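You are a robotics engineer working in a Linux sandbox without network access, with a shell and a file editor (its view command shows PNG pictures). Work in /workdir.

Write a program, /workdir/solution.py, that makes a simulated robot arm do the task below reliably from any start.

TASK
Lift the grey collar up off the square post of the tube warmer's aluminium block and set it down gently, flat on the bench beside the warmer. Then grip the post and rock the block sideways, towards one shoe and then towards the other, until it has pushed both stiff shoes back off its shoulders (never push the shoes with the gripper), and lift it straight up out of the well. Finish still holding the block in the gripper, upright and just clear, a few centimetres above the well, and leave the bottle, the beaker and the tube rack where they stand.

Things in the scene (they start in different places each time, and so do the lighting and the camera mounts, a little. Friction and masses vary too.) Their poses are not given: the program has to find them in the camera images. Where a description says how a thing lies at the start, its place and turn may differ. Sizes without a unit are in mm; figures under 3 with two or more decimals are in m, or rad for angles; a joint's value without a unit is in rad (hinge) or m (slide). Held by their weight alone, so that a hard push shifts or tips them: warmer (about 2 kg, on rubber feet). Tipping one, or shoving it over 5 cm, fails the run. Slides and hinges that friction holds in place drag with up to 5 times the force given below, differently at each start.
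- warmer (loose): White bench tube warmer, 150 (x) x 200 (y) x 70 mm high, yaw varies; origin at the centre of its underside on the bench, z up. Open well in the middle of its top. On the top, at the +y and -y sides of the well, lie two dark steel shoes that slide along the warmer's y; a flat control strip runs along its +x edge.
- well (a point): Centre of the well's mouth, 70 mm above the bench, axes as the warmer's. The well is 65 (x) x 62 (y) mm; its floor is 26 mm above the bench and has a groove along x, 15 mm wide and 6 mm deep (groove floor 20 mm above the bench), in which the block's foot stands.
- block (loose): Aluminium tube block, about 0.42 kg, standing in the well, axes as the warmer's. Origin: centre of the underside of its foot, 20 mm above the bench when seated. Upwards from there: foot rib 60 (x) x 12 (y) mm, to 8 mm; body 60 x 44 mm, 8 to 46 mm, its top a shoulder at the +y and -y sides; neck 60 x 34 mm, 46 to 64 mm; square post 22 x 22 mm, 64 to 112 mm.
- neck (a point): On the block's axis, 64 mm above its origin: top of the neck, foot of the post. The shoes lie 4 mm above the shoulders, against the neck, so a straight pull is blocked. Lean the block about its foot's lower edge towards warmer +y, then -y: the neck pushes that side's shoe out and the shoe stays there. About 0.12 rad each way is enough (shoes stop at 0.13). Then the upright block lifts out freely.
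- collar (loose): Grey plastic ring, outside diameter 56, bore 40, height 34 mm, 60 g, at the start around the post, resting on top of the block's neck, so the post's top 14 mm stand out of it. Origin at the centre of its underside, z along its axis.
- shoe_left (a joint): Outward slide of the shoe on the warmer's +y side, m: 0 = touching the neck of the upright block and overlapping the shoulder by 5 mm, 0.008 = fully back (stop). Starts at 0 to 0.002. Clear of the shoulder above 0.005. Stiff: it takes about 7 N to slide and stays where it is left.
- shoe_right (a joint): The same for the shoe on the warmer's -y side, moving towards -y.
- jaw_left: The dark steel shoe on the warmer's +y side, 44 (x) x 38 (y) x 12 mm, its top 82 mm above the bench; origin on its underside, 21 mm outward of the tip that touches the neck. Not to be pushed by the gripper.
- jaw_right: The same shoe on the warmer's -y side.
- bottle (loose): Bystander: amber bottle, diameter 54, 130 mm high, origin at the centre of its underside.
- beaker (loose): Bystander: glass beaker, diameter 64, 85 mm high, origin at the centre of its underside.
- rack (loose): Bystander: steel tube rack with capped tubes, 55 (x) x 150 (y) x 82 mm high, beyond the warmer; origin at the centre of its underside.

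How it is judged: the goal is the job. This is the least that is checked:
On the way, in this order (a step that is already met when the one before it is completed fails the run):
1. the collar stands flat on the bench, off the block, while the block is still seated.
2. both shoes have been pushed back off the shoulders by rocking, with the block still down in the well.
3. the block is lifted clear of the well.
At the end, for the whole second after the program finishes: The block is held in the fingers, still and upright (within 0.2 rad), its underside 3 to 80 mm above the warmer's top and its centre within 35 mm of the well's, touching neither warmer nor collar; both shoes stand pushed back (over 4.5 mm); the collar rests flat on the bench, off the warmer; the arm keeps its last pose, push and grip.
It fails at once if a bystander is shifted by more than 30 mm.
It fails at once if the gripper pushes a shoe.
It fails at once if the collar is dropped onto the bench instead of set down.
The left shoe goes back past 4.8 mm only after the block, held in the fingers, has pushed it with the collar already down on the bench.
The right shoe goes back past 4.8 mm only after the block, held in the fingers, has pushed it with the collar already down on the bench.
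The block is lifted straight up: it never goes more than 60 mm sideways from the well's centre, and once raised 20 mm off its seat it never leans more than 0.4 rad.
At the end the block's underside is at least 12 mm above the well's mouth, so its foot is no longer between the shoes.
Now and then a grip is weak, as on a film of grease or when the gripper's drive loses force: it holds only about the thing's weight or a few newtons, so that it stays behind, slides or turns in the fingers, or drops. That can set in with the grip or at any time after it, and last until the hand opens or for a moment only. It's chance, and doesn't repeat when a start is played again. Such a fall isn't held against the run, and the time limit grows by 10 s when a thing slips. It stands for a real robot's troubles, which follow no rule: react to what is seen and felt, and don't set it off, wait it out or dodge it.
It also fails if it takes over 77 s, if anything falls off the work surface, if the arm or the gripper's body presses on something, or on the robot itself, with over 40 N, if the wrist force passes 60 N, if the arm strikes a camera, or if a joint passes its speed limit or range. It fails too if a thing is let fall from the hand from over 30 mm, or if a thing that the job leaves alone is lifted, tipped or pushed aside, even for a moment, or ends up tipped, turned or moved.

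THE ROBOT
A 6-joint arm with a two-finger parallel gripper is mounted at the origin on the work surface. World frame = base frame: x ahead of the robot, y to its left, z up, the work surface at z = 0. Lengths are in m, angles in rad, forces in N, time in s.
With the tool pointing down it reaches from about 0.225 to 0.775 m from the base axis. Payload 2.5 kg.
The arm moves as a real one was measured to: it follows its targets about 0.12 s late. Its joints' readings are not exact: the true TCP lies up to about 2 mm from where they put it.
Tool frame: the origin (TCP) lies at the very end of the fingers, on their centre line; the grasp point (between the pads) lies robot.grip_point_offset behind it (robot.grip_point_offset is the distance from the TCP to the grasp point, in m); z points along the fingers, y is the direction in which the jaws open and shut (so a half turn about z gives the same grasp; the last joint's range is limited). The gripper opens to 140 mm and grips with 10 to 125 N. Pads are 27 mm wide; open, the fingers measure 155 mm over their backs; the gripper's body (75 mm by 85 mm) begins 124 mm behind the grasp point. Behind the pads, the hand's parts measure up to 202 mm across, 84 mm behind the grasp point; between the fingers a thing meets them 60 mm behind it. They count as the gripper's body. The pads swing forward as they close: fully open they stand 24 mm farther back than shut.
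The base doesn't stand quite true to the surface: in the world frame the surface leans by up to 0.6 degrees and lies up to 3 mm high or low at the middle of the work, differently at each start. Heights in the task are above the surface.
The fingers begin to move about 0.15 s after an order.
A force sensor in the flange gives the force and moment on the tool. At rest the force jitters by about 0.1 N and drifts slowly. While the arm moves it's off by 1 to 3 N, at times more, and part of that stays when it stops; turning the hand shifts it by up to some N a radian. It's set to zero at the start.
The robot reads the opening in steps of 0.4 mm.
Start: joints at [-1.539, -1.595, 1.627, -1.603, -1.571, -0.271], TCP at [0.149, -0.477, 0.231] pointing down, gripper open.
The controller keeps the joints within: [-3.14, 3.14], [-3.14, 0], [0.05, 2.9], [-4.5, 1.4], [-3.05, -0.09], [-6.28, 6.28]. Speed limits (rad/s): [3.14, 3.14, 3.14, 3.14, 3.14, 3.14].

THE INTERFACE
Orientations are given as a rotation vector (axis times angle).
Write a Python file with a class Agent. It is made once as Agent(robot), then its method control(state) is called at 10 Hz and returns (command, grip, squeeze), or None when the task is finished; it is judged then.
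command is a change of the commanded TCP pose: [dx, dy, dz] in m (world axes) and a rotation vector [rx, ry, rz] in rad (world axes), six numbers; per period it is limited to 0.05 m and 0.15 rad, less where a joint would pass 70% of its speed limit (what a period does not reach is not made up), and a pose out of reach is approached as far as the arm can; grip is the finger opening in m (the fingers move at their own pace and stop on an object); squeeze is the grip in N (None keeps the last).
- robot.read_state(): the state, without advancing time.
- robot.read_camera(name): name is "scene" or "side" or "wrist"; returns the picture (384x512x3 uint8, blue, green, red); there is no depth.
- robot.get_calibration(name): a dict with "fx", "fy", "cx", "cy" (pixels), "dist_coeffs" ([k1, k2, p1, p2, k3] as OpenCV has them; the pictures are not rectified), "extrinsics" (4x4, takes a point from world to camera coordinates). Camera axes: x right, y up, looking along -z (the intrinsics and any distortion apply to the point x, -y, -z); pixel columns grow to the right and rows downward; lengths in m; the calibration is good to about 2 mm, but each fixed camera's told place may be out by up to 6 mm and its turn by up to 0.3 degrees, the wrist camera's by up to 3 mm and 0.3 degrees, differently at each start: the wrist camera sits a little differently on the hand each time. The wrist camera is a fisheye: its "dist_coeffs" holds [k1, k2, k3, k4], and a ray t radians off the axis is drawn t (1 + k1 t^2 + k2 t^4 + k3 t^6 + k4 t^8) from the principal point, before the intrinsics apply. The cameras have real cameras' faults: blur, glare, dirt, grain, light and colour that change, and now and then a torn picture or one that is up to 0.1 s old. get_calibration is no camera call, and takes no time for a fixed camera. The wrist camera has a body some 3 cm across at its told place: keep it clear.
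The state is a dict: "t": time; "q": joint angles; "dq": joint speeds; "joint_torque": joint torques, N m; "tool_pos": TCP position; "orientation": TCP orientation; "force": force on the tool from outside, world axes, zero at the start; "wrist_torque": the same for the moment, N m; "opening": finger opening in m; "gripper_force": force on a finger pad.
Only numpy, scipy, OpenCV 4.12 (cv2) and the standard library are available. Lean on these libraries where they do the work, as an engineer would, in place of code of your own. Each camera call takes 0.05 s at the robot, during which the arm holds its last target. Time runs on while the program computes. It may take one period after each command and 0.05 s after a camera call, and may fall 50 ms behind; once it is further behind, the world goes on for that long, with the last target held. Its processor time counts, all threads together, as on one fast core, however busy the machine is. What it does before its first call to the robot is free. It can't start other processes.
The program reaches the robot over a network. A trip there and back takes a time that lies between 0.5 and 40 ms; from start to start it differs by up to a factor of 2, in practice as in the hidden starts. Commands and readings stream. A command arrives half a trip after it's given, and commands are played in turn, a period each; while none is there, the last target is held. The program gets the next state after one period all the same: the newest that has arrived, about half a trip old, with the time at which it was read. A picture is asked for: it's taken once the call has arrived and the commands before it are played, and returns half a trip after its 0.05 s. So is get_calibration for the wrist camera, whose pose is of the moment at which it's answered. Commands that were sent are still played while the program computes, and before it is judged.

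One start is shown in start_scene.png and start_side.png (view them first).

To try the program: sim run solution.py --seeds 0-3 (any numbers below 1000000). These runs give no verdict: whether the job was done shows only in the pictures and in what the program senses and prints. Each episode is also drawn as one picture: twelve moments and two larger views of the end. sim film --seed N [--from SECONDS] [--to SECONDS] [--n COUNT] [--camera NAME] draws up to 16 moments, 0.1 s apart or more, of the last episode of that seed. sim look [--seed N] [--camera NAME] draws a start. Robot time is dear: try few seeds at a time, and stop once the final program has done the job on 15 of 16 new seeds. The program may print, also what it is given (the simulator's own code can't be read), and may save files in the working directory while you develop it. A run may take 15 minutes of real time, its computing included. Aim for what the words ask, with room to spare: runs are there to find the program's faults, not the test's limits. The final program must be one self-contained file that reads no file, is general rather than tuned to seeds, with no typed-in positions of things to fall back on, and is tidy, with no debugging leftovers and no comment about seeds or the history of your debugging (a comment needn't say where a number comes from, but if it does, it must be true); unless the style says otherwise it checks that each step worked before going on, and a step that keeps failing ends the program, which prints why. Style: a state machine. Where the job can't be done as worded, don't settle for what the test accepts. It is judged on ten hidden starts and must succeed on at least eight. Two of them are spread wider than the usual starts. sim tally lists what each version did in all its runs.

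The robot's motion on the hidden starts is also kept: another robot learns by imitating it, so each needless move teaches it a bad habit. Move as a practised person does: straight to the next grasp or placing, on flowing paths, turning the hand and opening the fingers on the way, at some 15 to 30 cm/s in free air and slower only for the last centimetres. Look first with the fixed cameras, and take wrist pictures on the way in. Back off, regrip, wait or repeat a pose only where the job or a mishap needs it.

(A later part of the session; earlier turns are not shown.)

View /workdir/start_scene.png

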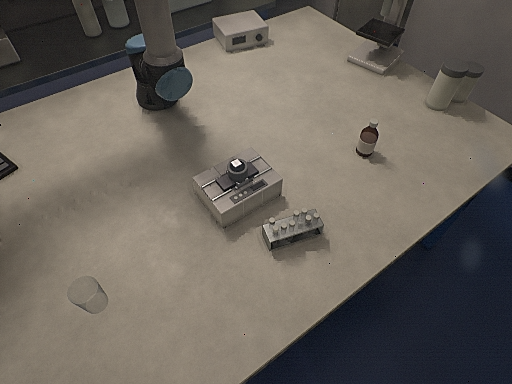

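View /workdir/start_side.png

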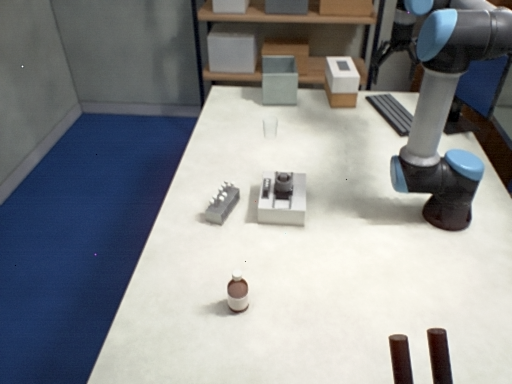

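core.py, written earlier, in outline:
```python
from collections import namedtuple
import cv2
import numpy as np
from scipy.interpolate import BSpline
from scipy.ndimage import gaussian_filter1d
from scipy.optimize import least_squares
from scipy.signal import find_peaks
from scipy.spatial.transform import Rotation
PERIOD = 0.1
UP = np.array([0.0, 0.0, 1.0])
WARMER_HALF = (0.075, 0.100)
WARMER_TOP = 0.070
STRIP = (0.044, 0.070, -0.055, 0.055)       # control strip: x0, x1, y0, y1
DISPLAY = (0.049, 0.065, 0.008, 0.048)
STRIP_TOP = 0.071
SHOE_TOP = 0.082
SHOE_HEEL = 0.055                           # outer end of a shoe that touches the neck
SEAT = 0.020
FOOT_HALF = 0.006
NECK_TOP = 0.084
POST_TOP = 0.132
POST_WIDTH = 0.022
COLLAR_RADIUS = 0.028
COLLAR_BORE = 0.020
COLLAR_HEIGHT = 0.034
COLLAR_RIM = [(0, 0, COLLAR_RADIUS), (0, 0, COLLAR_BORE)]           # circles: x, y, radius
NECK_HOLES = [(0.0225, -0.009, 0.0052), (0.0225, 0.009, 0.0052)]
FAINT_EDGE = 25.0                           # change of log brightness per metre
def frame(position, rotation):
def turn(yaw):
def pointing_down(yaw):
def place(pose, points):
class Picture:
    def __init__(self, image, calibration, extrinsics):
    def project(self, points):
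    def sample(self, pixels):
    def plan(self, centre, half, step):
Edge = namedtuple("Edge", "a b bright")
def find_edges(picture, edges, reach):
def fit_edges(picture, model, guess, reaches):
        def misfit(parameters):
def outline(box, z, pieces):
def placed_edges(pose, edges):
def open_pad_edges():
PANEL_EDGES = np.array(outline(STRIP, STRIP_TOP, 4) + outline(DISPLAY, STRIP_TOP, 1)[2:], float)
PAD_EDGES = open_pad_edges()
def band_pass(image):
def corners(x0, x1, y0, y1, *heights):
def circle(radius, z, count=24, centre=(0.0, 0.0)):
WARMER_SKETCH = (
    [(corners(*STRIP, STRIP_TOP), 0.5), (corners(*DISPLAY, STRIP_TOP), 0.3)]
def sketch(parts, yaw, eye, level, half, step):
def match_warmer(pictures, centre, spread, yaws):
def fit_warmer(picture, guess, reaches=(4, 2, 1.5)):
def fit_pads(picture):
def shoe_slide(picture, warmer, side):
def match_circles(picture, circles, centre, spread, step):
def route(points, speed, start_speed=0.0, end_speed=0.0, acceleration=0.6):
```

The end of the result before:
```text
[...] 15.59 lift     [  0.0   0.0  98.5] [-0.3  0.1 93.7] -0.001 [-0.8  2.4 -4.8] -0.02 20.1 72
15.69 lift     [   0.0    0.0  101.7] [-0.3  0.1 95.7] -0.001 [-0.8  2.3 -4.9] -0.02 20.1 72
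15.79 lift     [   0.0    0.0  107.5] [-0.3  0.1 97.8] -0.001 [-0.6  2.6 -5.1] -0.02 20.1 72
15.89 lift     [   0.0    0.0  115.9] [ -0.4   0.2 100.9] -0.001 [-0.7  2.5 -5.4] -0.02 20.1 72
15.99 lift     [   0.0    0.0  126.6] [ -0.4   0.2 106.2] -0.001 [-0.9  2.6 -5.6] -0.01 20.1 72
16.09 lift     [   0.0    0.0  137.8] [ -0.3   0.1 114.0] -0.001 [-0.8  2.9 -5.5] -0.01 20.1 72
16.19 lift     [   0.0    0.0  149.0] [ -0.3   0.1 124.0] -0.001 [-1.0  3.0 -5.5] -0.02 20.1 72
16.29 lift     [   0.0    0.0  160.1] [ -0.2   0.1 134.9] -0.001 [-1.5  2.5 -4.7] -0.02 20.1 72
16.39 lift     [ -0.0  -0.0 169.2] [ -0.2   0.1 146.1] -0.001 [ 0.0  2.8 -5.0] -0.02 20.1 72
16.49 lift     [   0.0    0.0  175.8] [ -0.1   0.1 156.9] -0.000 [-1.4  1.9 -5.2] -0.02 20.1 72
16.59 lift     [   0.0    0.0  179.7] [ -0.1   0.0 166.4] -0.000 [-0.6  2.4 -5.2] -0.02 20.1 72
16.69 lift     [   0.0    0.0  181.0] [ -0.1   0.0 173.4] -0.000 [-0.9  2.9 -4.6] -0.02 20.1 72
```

```bash
cd /workdir; mkdir -p data/old; mv data/r_* data/old; cat > drop1.txt <<'E'
    def meddle(s,o):
        k=int(abs(s.pics[0][3]['extrinsics'][0,3])*1e5)%1000/1000
        t0=s.t_in.get('carry_collar')
        if t0 and not hasattr(s,'td'): s.td=0.45+1.3*k;print('drop at',s.td)
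        if t0 and 0<s.state['t']-t0-s.td<.25: return o[0],.058,o[2]
        return o
    def find_collar(s):
        s.grip=.085
        yield from s.move([np.r_[s.position[:2],.2],s.at(-.06,0,.22)],.25)
        yield from s.hold(8)
        s.wrist_picture();s.fixed_picture('scene');s.fixed_picture('side')
        raise GiveUp('x')
E
cat solution.py dev.txt drop1.txt > dev.py; sim run dev.py --seeds 20-29 | grep -E 'drop|data/'
python3 - <<'E'
from core import *
import pickle,glob
rows=[]
for f in sorted(glob.glob('data/r_*')):
    log,pics,w=pickle.load(open(f,'rb'));print(f)
    rows.append(np.hstack([pics[-3][2],pics[-2][2]]))
cv2.imwrite('pics/m.png',np.vstack([np.hstack(rows[i:i+2]) for i in range(0,len(rows)-1,2)]))
E
```

View /workdir/pics/m.png

```text
    drop at 1.4991
        data/r_0.44_-0.04_6975.pkl [ 0.442 -0.037  0.001  0.026] [-0.135  0.013] rockFy 0 Fz 0 setFz 0 {}
    drop at 1.5693
        data/r_0.50_0.08_6987.pkl [ 0.503  0.081  0.003 -0.322] [-0.135 -0.06 ] rockFy 0 Fz 0 setFz 0 {}
    drop at 1.5628
        data/r_0.56_-0.09_6979.pkl [ 0.558 -0.092 -0.     0.132] [-0.135  0.035] rockFy 0 Fz 0 setFz 1 {}
    drop at 1.5407
        data/r_0.65_0.14_6980.pkl [ 0.651  0.142  0.004 -0.304] [-0.135 -0.067] rockFy 0 Fz 0 setFz 1 {}
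    drop at 1.4029
        data/r_0.56_-0.07_7012.pkl [ 0.556 -0.068  0.001  0.015] [-0.135  0.017] rockFy 0 Fz 0 setFz 0 {}
    drop at 0.6658000000000001
        data/r_0.44_-0.07_7016.pkl [ 0.441 -0.065  0.003 -0.097] [-0.135  0.008] rockFy 0 Fz 0 setFz 0 {}
    drop at 0.9414
        data/r_0.54_-0.09_7017.pkl [ 0.54  -0.088 -0.001  0.174] [-0.135  0.048] rockFy 0 Fz 0 setFz 0 {}
    drop at 1.7097
        data/r_0.55_-0.08_7022.pkl [ 0.553 -0.08   0.003 -0.133] [-0.135  0.006] rockFy 0 Fz 0 setFz 1 {}
    drop at 1.4835
        data/r_0.55_0.01_7044.pkl [ 0.546  0.009  0.004 -0.369] [-0.135 -0.055] rockFy 0 Fz 0 setFz 0 {}
    drop at 1.4497
        data/r_0.48_0.02_7047.pkl [ 0.476  0.021  0.002 -0.178] [-0.135 -0.032] rockFy 0 Fz 0 setFz 0 {}
data/r_0.44_-0.04_6975.pkl
data/r_0.44_-0.07_7016.pkl
data/r_0.48_0.02_7047.pkl
data/r_0.50_0.08_6987.pkl
data/r_0.54_-0.09_7017.pkl
data/r_0.55_-0.08_7022.pkl
data/r_0.55_0.01_7044.pkl
data/r_0.56_-0.07_7012.pkl
data/r_0.56_-0.09_6979.pkl
data/r_0.65_0.14_6980.pkl
```

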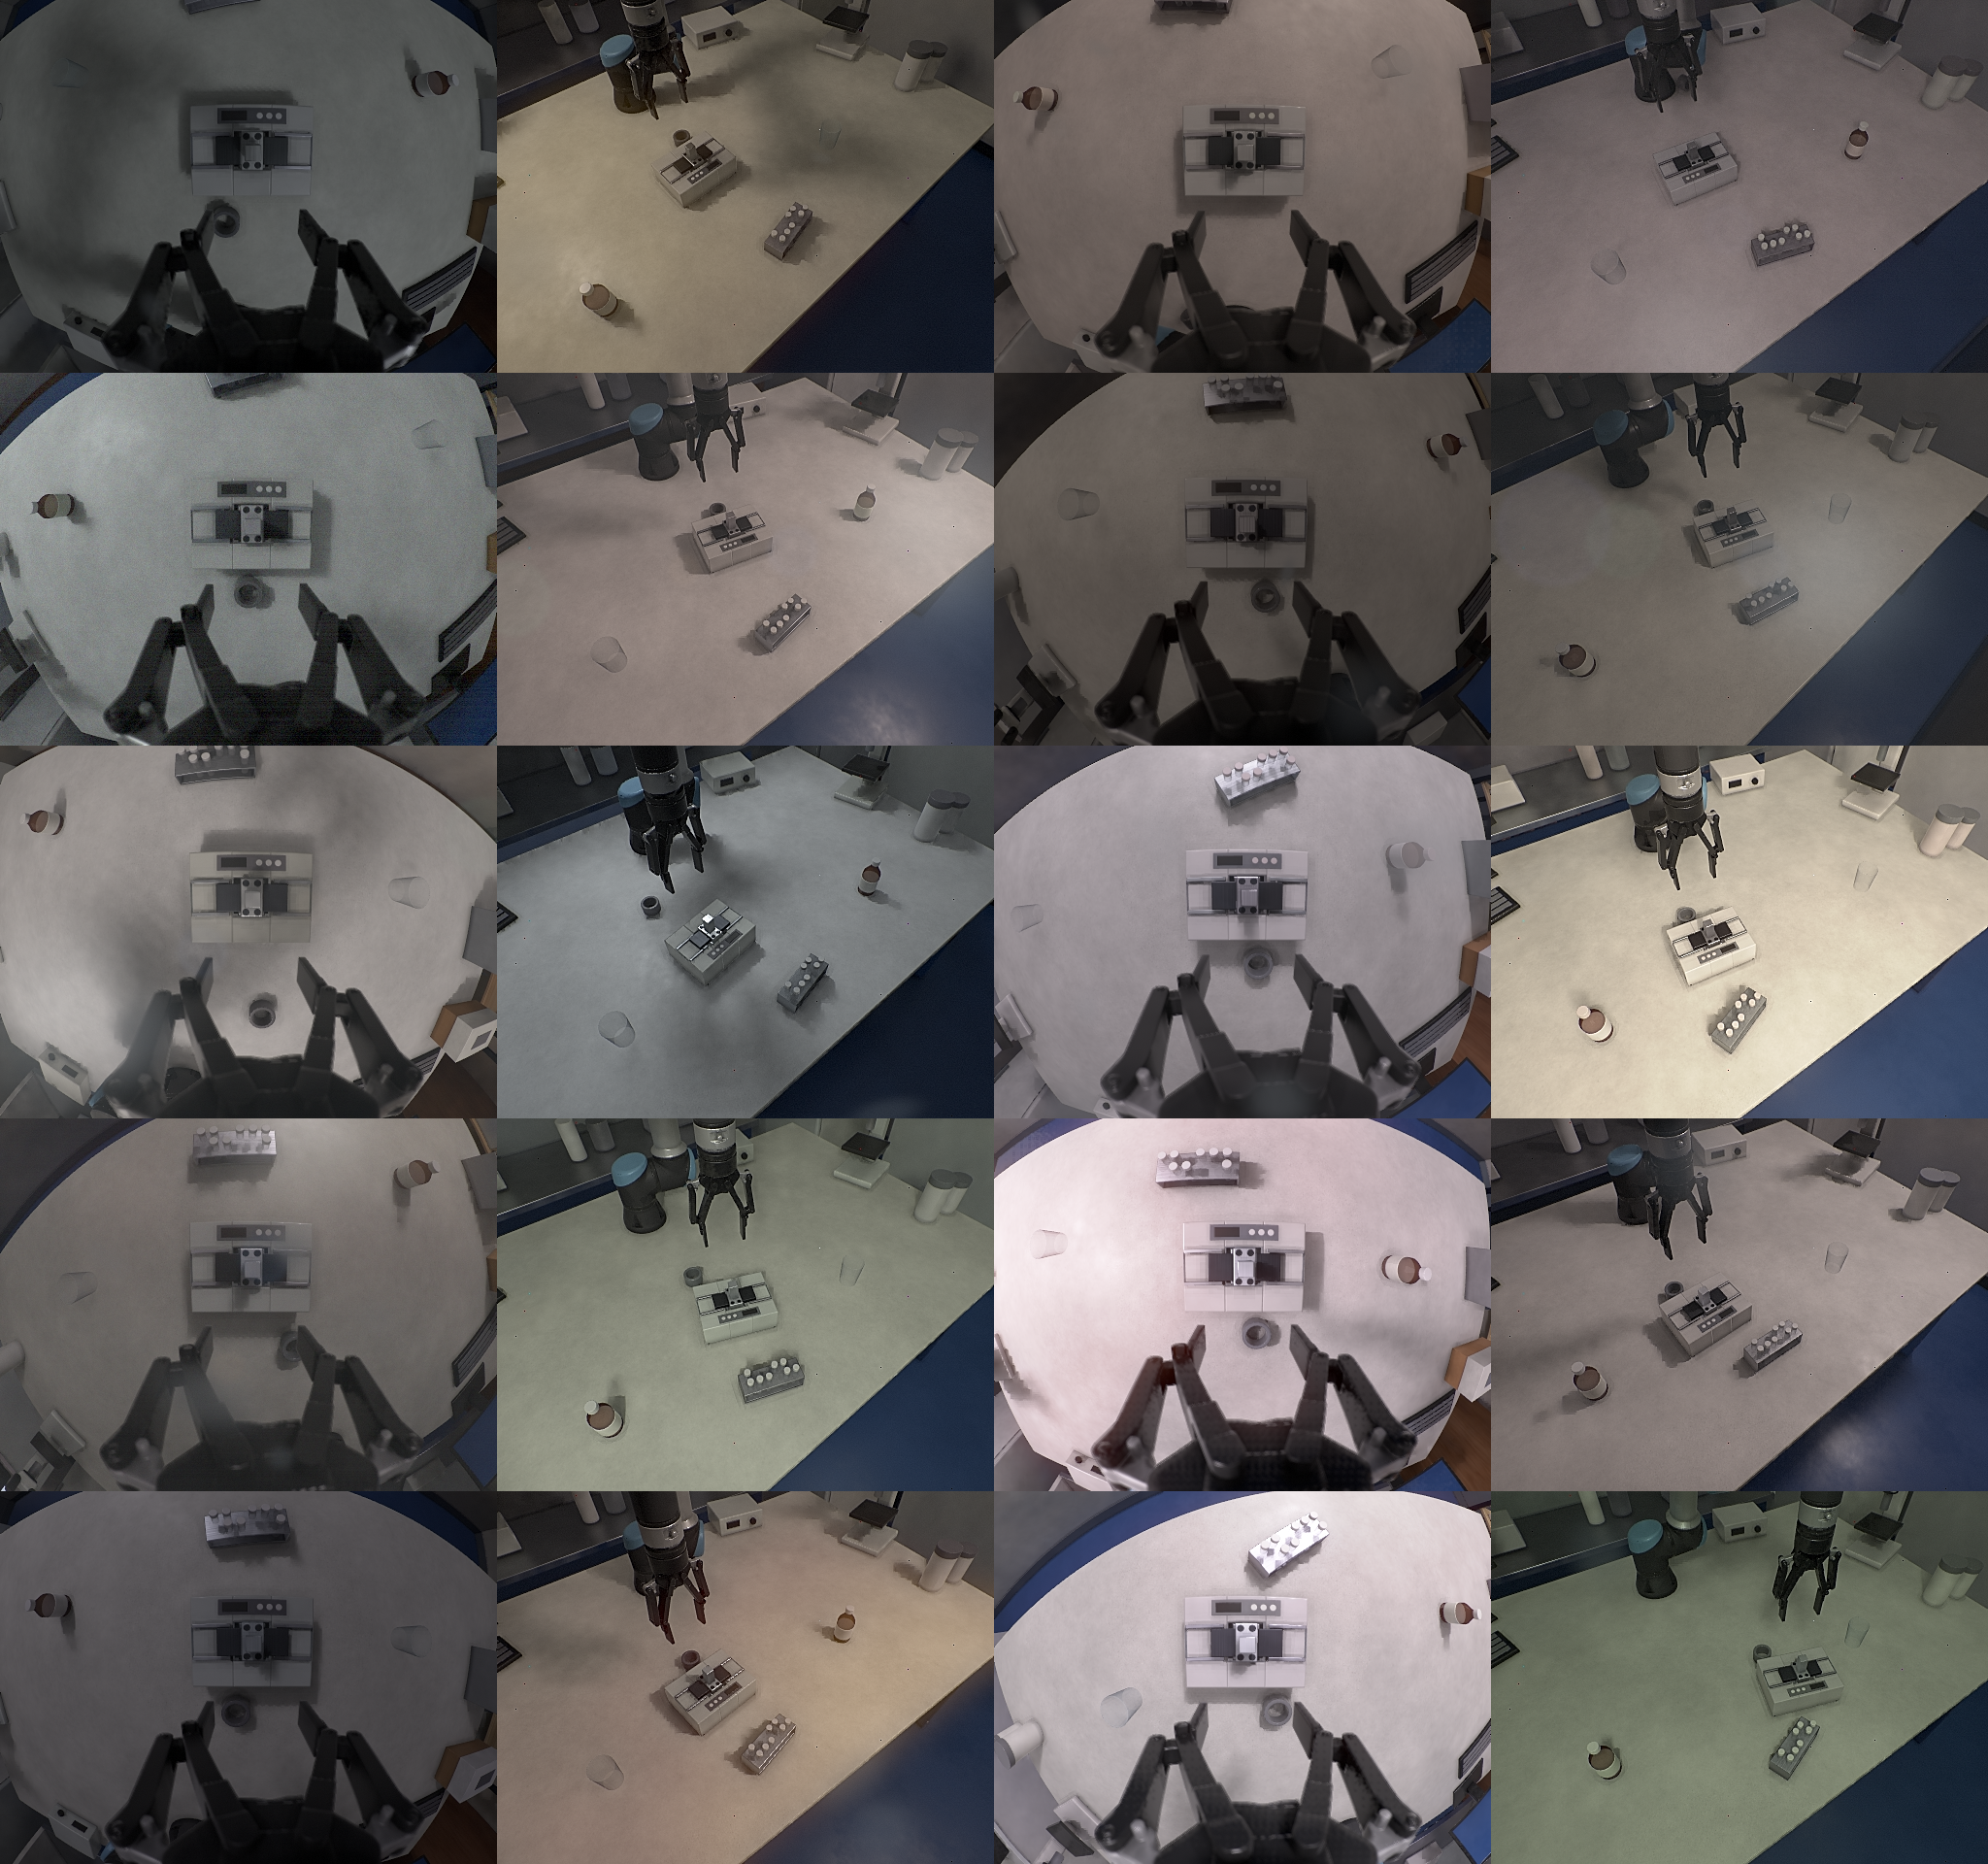

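```bash
cd /workdir; mkdir -p data/d1; mv data/r_* data/d1; sed -i 's/s.td=0.45+1.3\*k/s.td=0.25+0.9*(k*37%1)/; s/s.grip=.085/s.grip=.14/; s/s.at(-.06,0,.22)/s.at(*s.spot,.22)/' drop1.txt
cat solution.py dev.txt drop1.txt > dev.py; sim run dev.py --seeds 30-37 | grep -E 'drop|data/'; mkdir -p data/d2; mv data/r_* data/d2
cat > drop2.txt <<'E'
    def meddle(s,o):
        k=int(abs(s.pics[0][3]['extrinsics'][0,3])*1e5)%1000/1000
        t0=s.t_in.get('lift')
        if t0 and not hasattr(s,'td'): s.td=0.9+.9*(k*37%1);print('drop at',s.td)
        if t0 and 0<s.state['t']-t0-s.td<.25: return o[0],.0225,o[2]
        return o
    def put_back(s):
        yield from s.hold(4);s.grip=.06
        yield from s.move([s.at(0,0,.19)],.15)
        yield from s.hold(5)
        s.wrist_picture();s.fixed_picture('scene');s.fixed_picture('side')
        raise GiveUp('x')
E
cat solution.py dev.txt drop2.txt > dev.py; sim run dev.py --seeds 40-43 | grep -vE 'drawn|in hand'; mkdir -p data/d3; mv data/r_* data/d3
python3 - <<'E'
from core import *
import pickle,glob
rows=[]
for f in sorted(glob.glob('data/d2/r_*'))+sorted(glob.glob('data/d3/r_*')):
    log,pics,w=pickle.load(open(f,'rb'));print(f)
    rows.append(np.hstack([pics[-3][2],pics[-2][2]]))
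cv2.imwrite('pics/m.png',np.vstack([np.hstack(rows[i:i+2]) for i in range(0,len(rows)-1,2)]))
E
```

View /workdir/pics/m.png

```text
    drop at 0.9439
        data/r_0.45_-0.04_7119.pkl [ 0.447 -0.042  0.     0.083] [-0.135  0.027] rockFy 0 Fz 0 setFz 0 {}
    drop at 0.9574000000000013
        data/r_0.63_-0.15_7119.pkl [ 0.633 -0.146  0.002 -0.016] [-0.135  0.032] rockFy 0 Fz 0 setFz 0 {}
    drop at 0.9358000000000004
        data/r_0.48_0.04_7123.pkl [ 0.483  0.04   0.002 -0.138] [-0.135 -0.038] rockFy 0 Fz 0 setFz 0 {}
    drop at 0.8719000000000007
        data/r_0.62_0.09_7127.pkl [ 0.623  0.092 -0.    -0.194] [-0.135 -0.047] rockFy 0 Fz 0 setFz 0 {}
    drop at 0.4794999999999999
        data/r_0.54_0.07_7153.pkl [ 0.537  0.066 -0.002  0.129] [-0.135 -0.003] rockFy 0 Fz 0 setFz 0 {}
    drop at 0.6316000000000028
        data/r_0.58_-0.09_7157.pkl [ 0.581 -0.095  0.002  0.366] [-0.135  0.07 ] rockFy 0 Fz 0 setFz 0 {}
    drop at 1.1049999999999995
        data/r_0.51_0.05_7162.pkl [ 0.512  0.048  0.003 -0.069] [-0.135 -0.026] rockFy 0 Fz 0 setFz 0 {}
    drop at 0.43450000000000166
        data/r_0.64_0.01_7162.pkl [ 0.641  0.012 -0.     0.168] [-0.135  0.025] rockFy 0 Fz 0 setFz 0 {}
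seed 40: ran (15.95 s, 0.13 s of it while the program computed)
  peaks (forces smoothed over 0.04 s; joint_speed as a share of its limit): {'wrist_N': 22.08, 'joint_speed': 0.23}
  printed:
     11.4 s  left shoe at 0.0 mm
     12.1 s  left shoe at 1.4 mm
     12.7 s  left shoe at 1.6 mm
     13.9 s  the grip gave way or a shoe is not back
     14.6 s  stopped in find_block: todo
        data/r_0.55_0.05_7245.pkl [ 0.553  0.052  0.003 -0.342] [-0.135 -0.065] rockFy 16 Fz 11 setFz 12 {}
seed 41: ran (19.32 s, 0.12 s of it while the program computed)
  peaks (forces smoothed over 0.04 s; joint_speed as a share of its limit): {'wrist_N': 20.29, 'joint_speed': 0.24}
  printed:
     11.8 s  left shoe at 6.4 mm
     14.0 s  right shoe at 6.6 mm
    drop at 1.2311999999999999
     16.6 s  the block did not come freely
     17.8 s  stopped in put_back: x
        data/r_0.69_-0.02_7257.pkl [ 0.685 -0.019  0.004  0.265] [-0.135  0.043] rockFy 12 Fz 14 setFz 8 {}
seed 42: ran (10.31 s, 0.11 s of it while the program computed)
  peaks (forces smoothed over 0.04 s; joint_speed as a share of its limit): {'wrist_N': 2.22, 'joint_speed': 0.24}
  printed:
      8.5 s  the collar was not felt to touch the bench
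      9.0 s  stopped in find_collar: todo
        data/r_0.69_-0.06_7241.pkl [ 0.689 -0.056  0.004  0.168] [-0.135  0.038] rockFy 0 Fz 0 setFz 4 {}
seed 43: ran (12.81 s, 0.12 s of it while the program computed)
  peaks (forces smoothed over 0.04 s; joint_speed as a share of its limit): {'wrist_N': 12.29, 'joint_speed': 0.23}
  printed:
     10.3 s  left shoe at -0.2 mm
     10.8 s  the grip gave way or a shoe is not back
     11.5 s  stopped in find_block: todo
        data/r_0.58_-0.22_7233.pkl [ 0.577 -0.217  0.005  0.276] [-0.135  0.07 ] rockFy 1 Fz 3 setFz 13 {}
4 run
data/d2/r_0.45_-0.04_7119.pkl
data/d2/r_0.48_0.04_7123.pkl
data/d2/r_0.51_0.05_7162.pkl
data/d2/r_0.54_0.07_7153.pkl
data/d2/r_0.58_-0.09_7157.pkl
data/d2/r_0.62_0.09_7127.pkl
data/d2/r_0.63_-0.15_7119.pkl
data/d2/r_0.64_0.01_7162.pkl
data/d3/r_0.55_0.05_7245.pkl
data/d3/r_0.58_-0.22_7233.pkl
data/d3/r_0.69_-0.02_7257.pkl
data/d3/r_0.69_-0.06_7241.pkl
```

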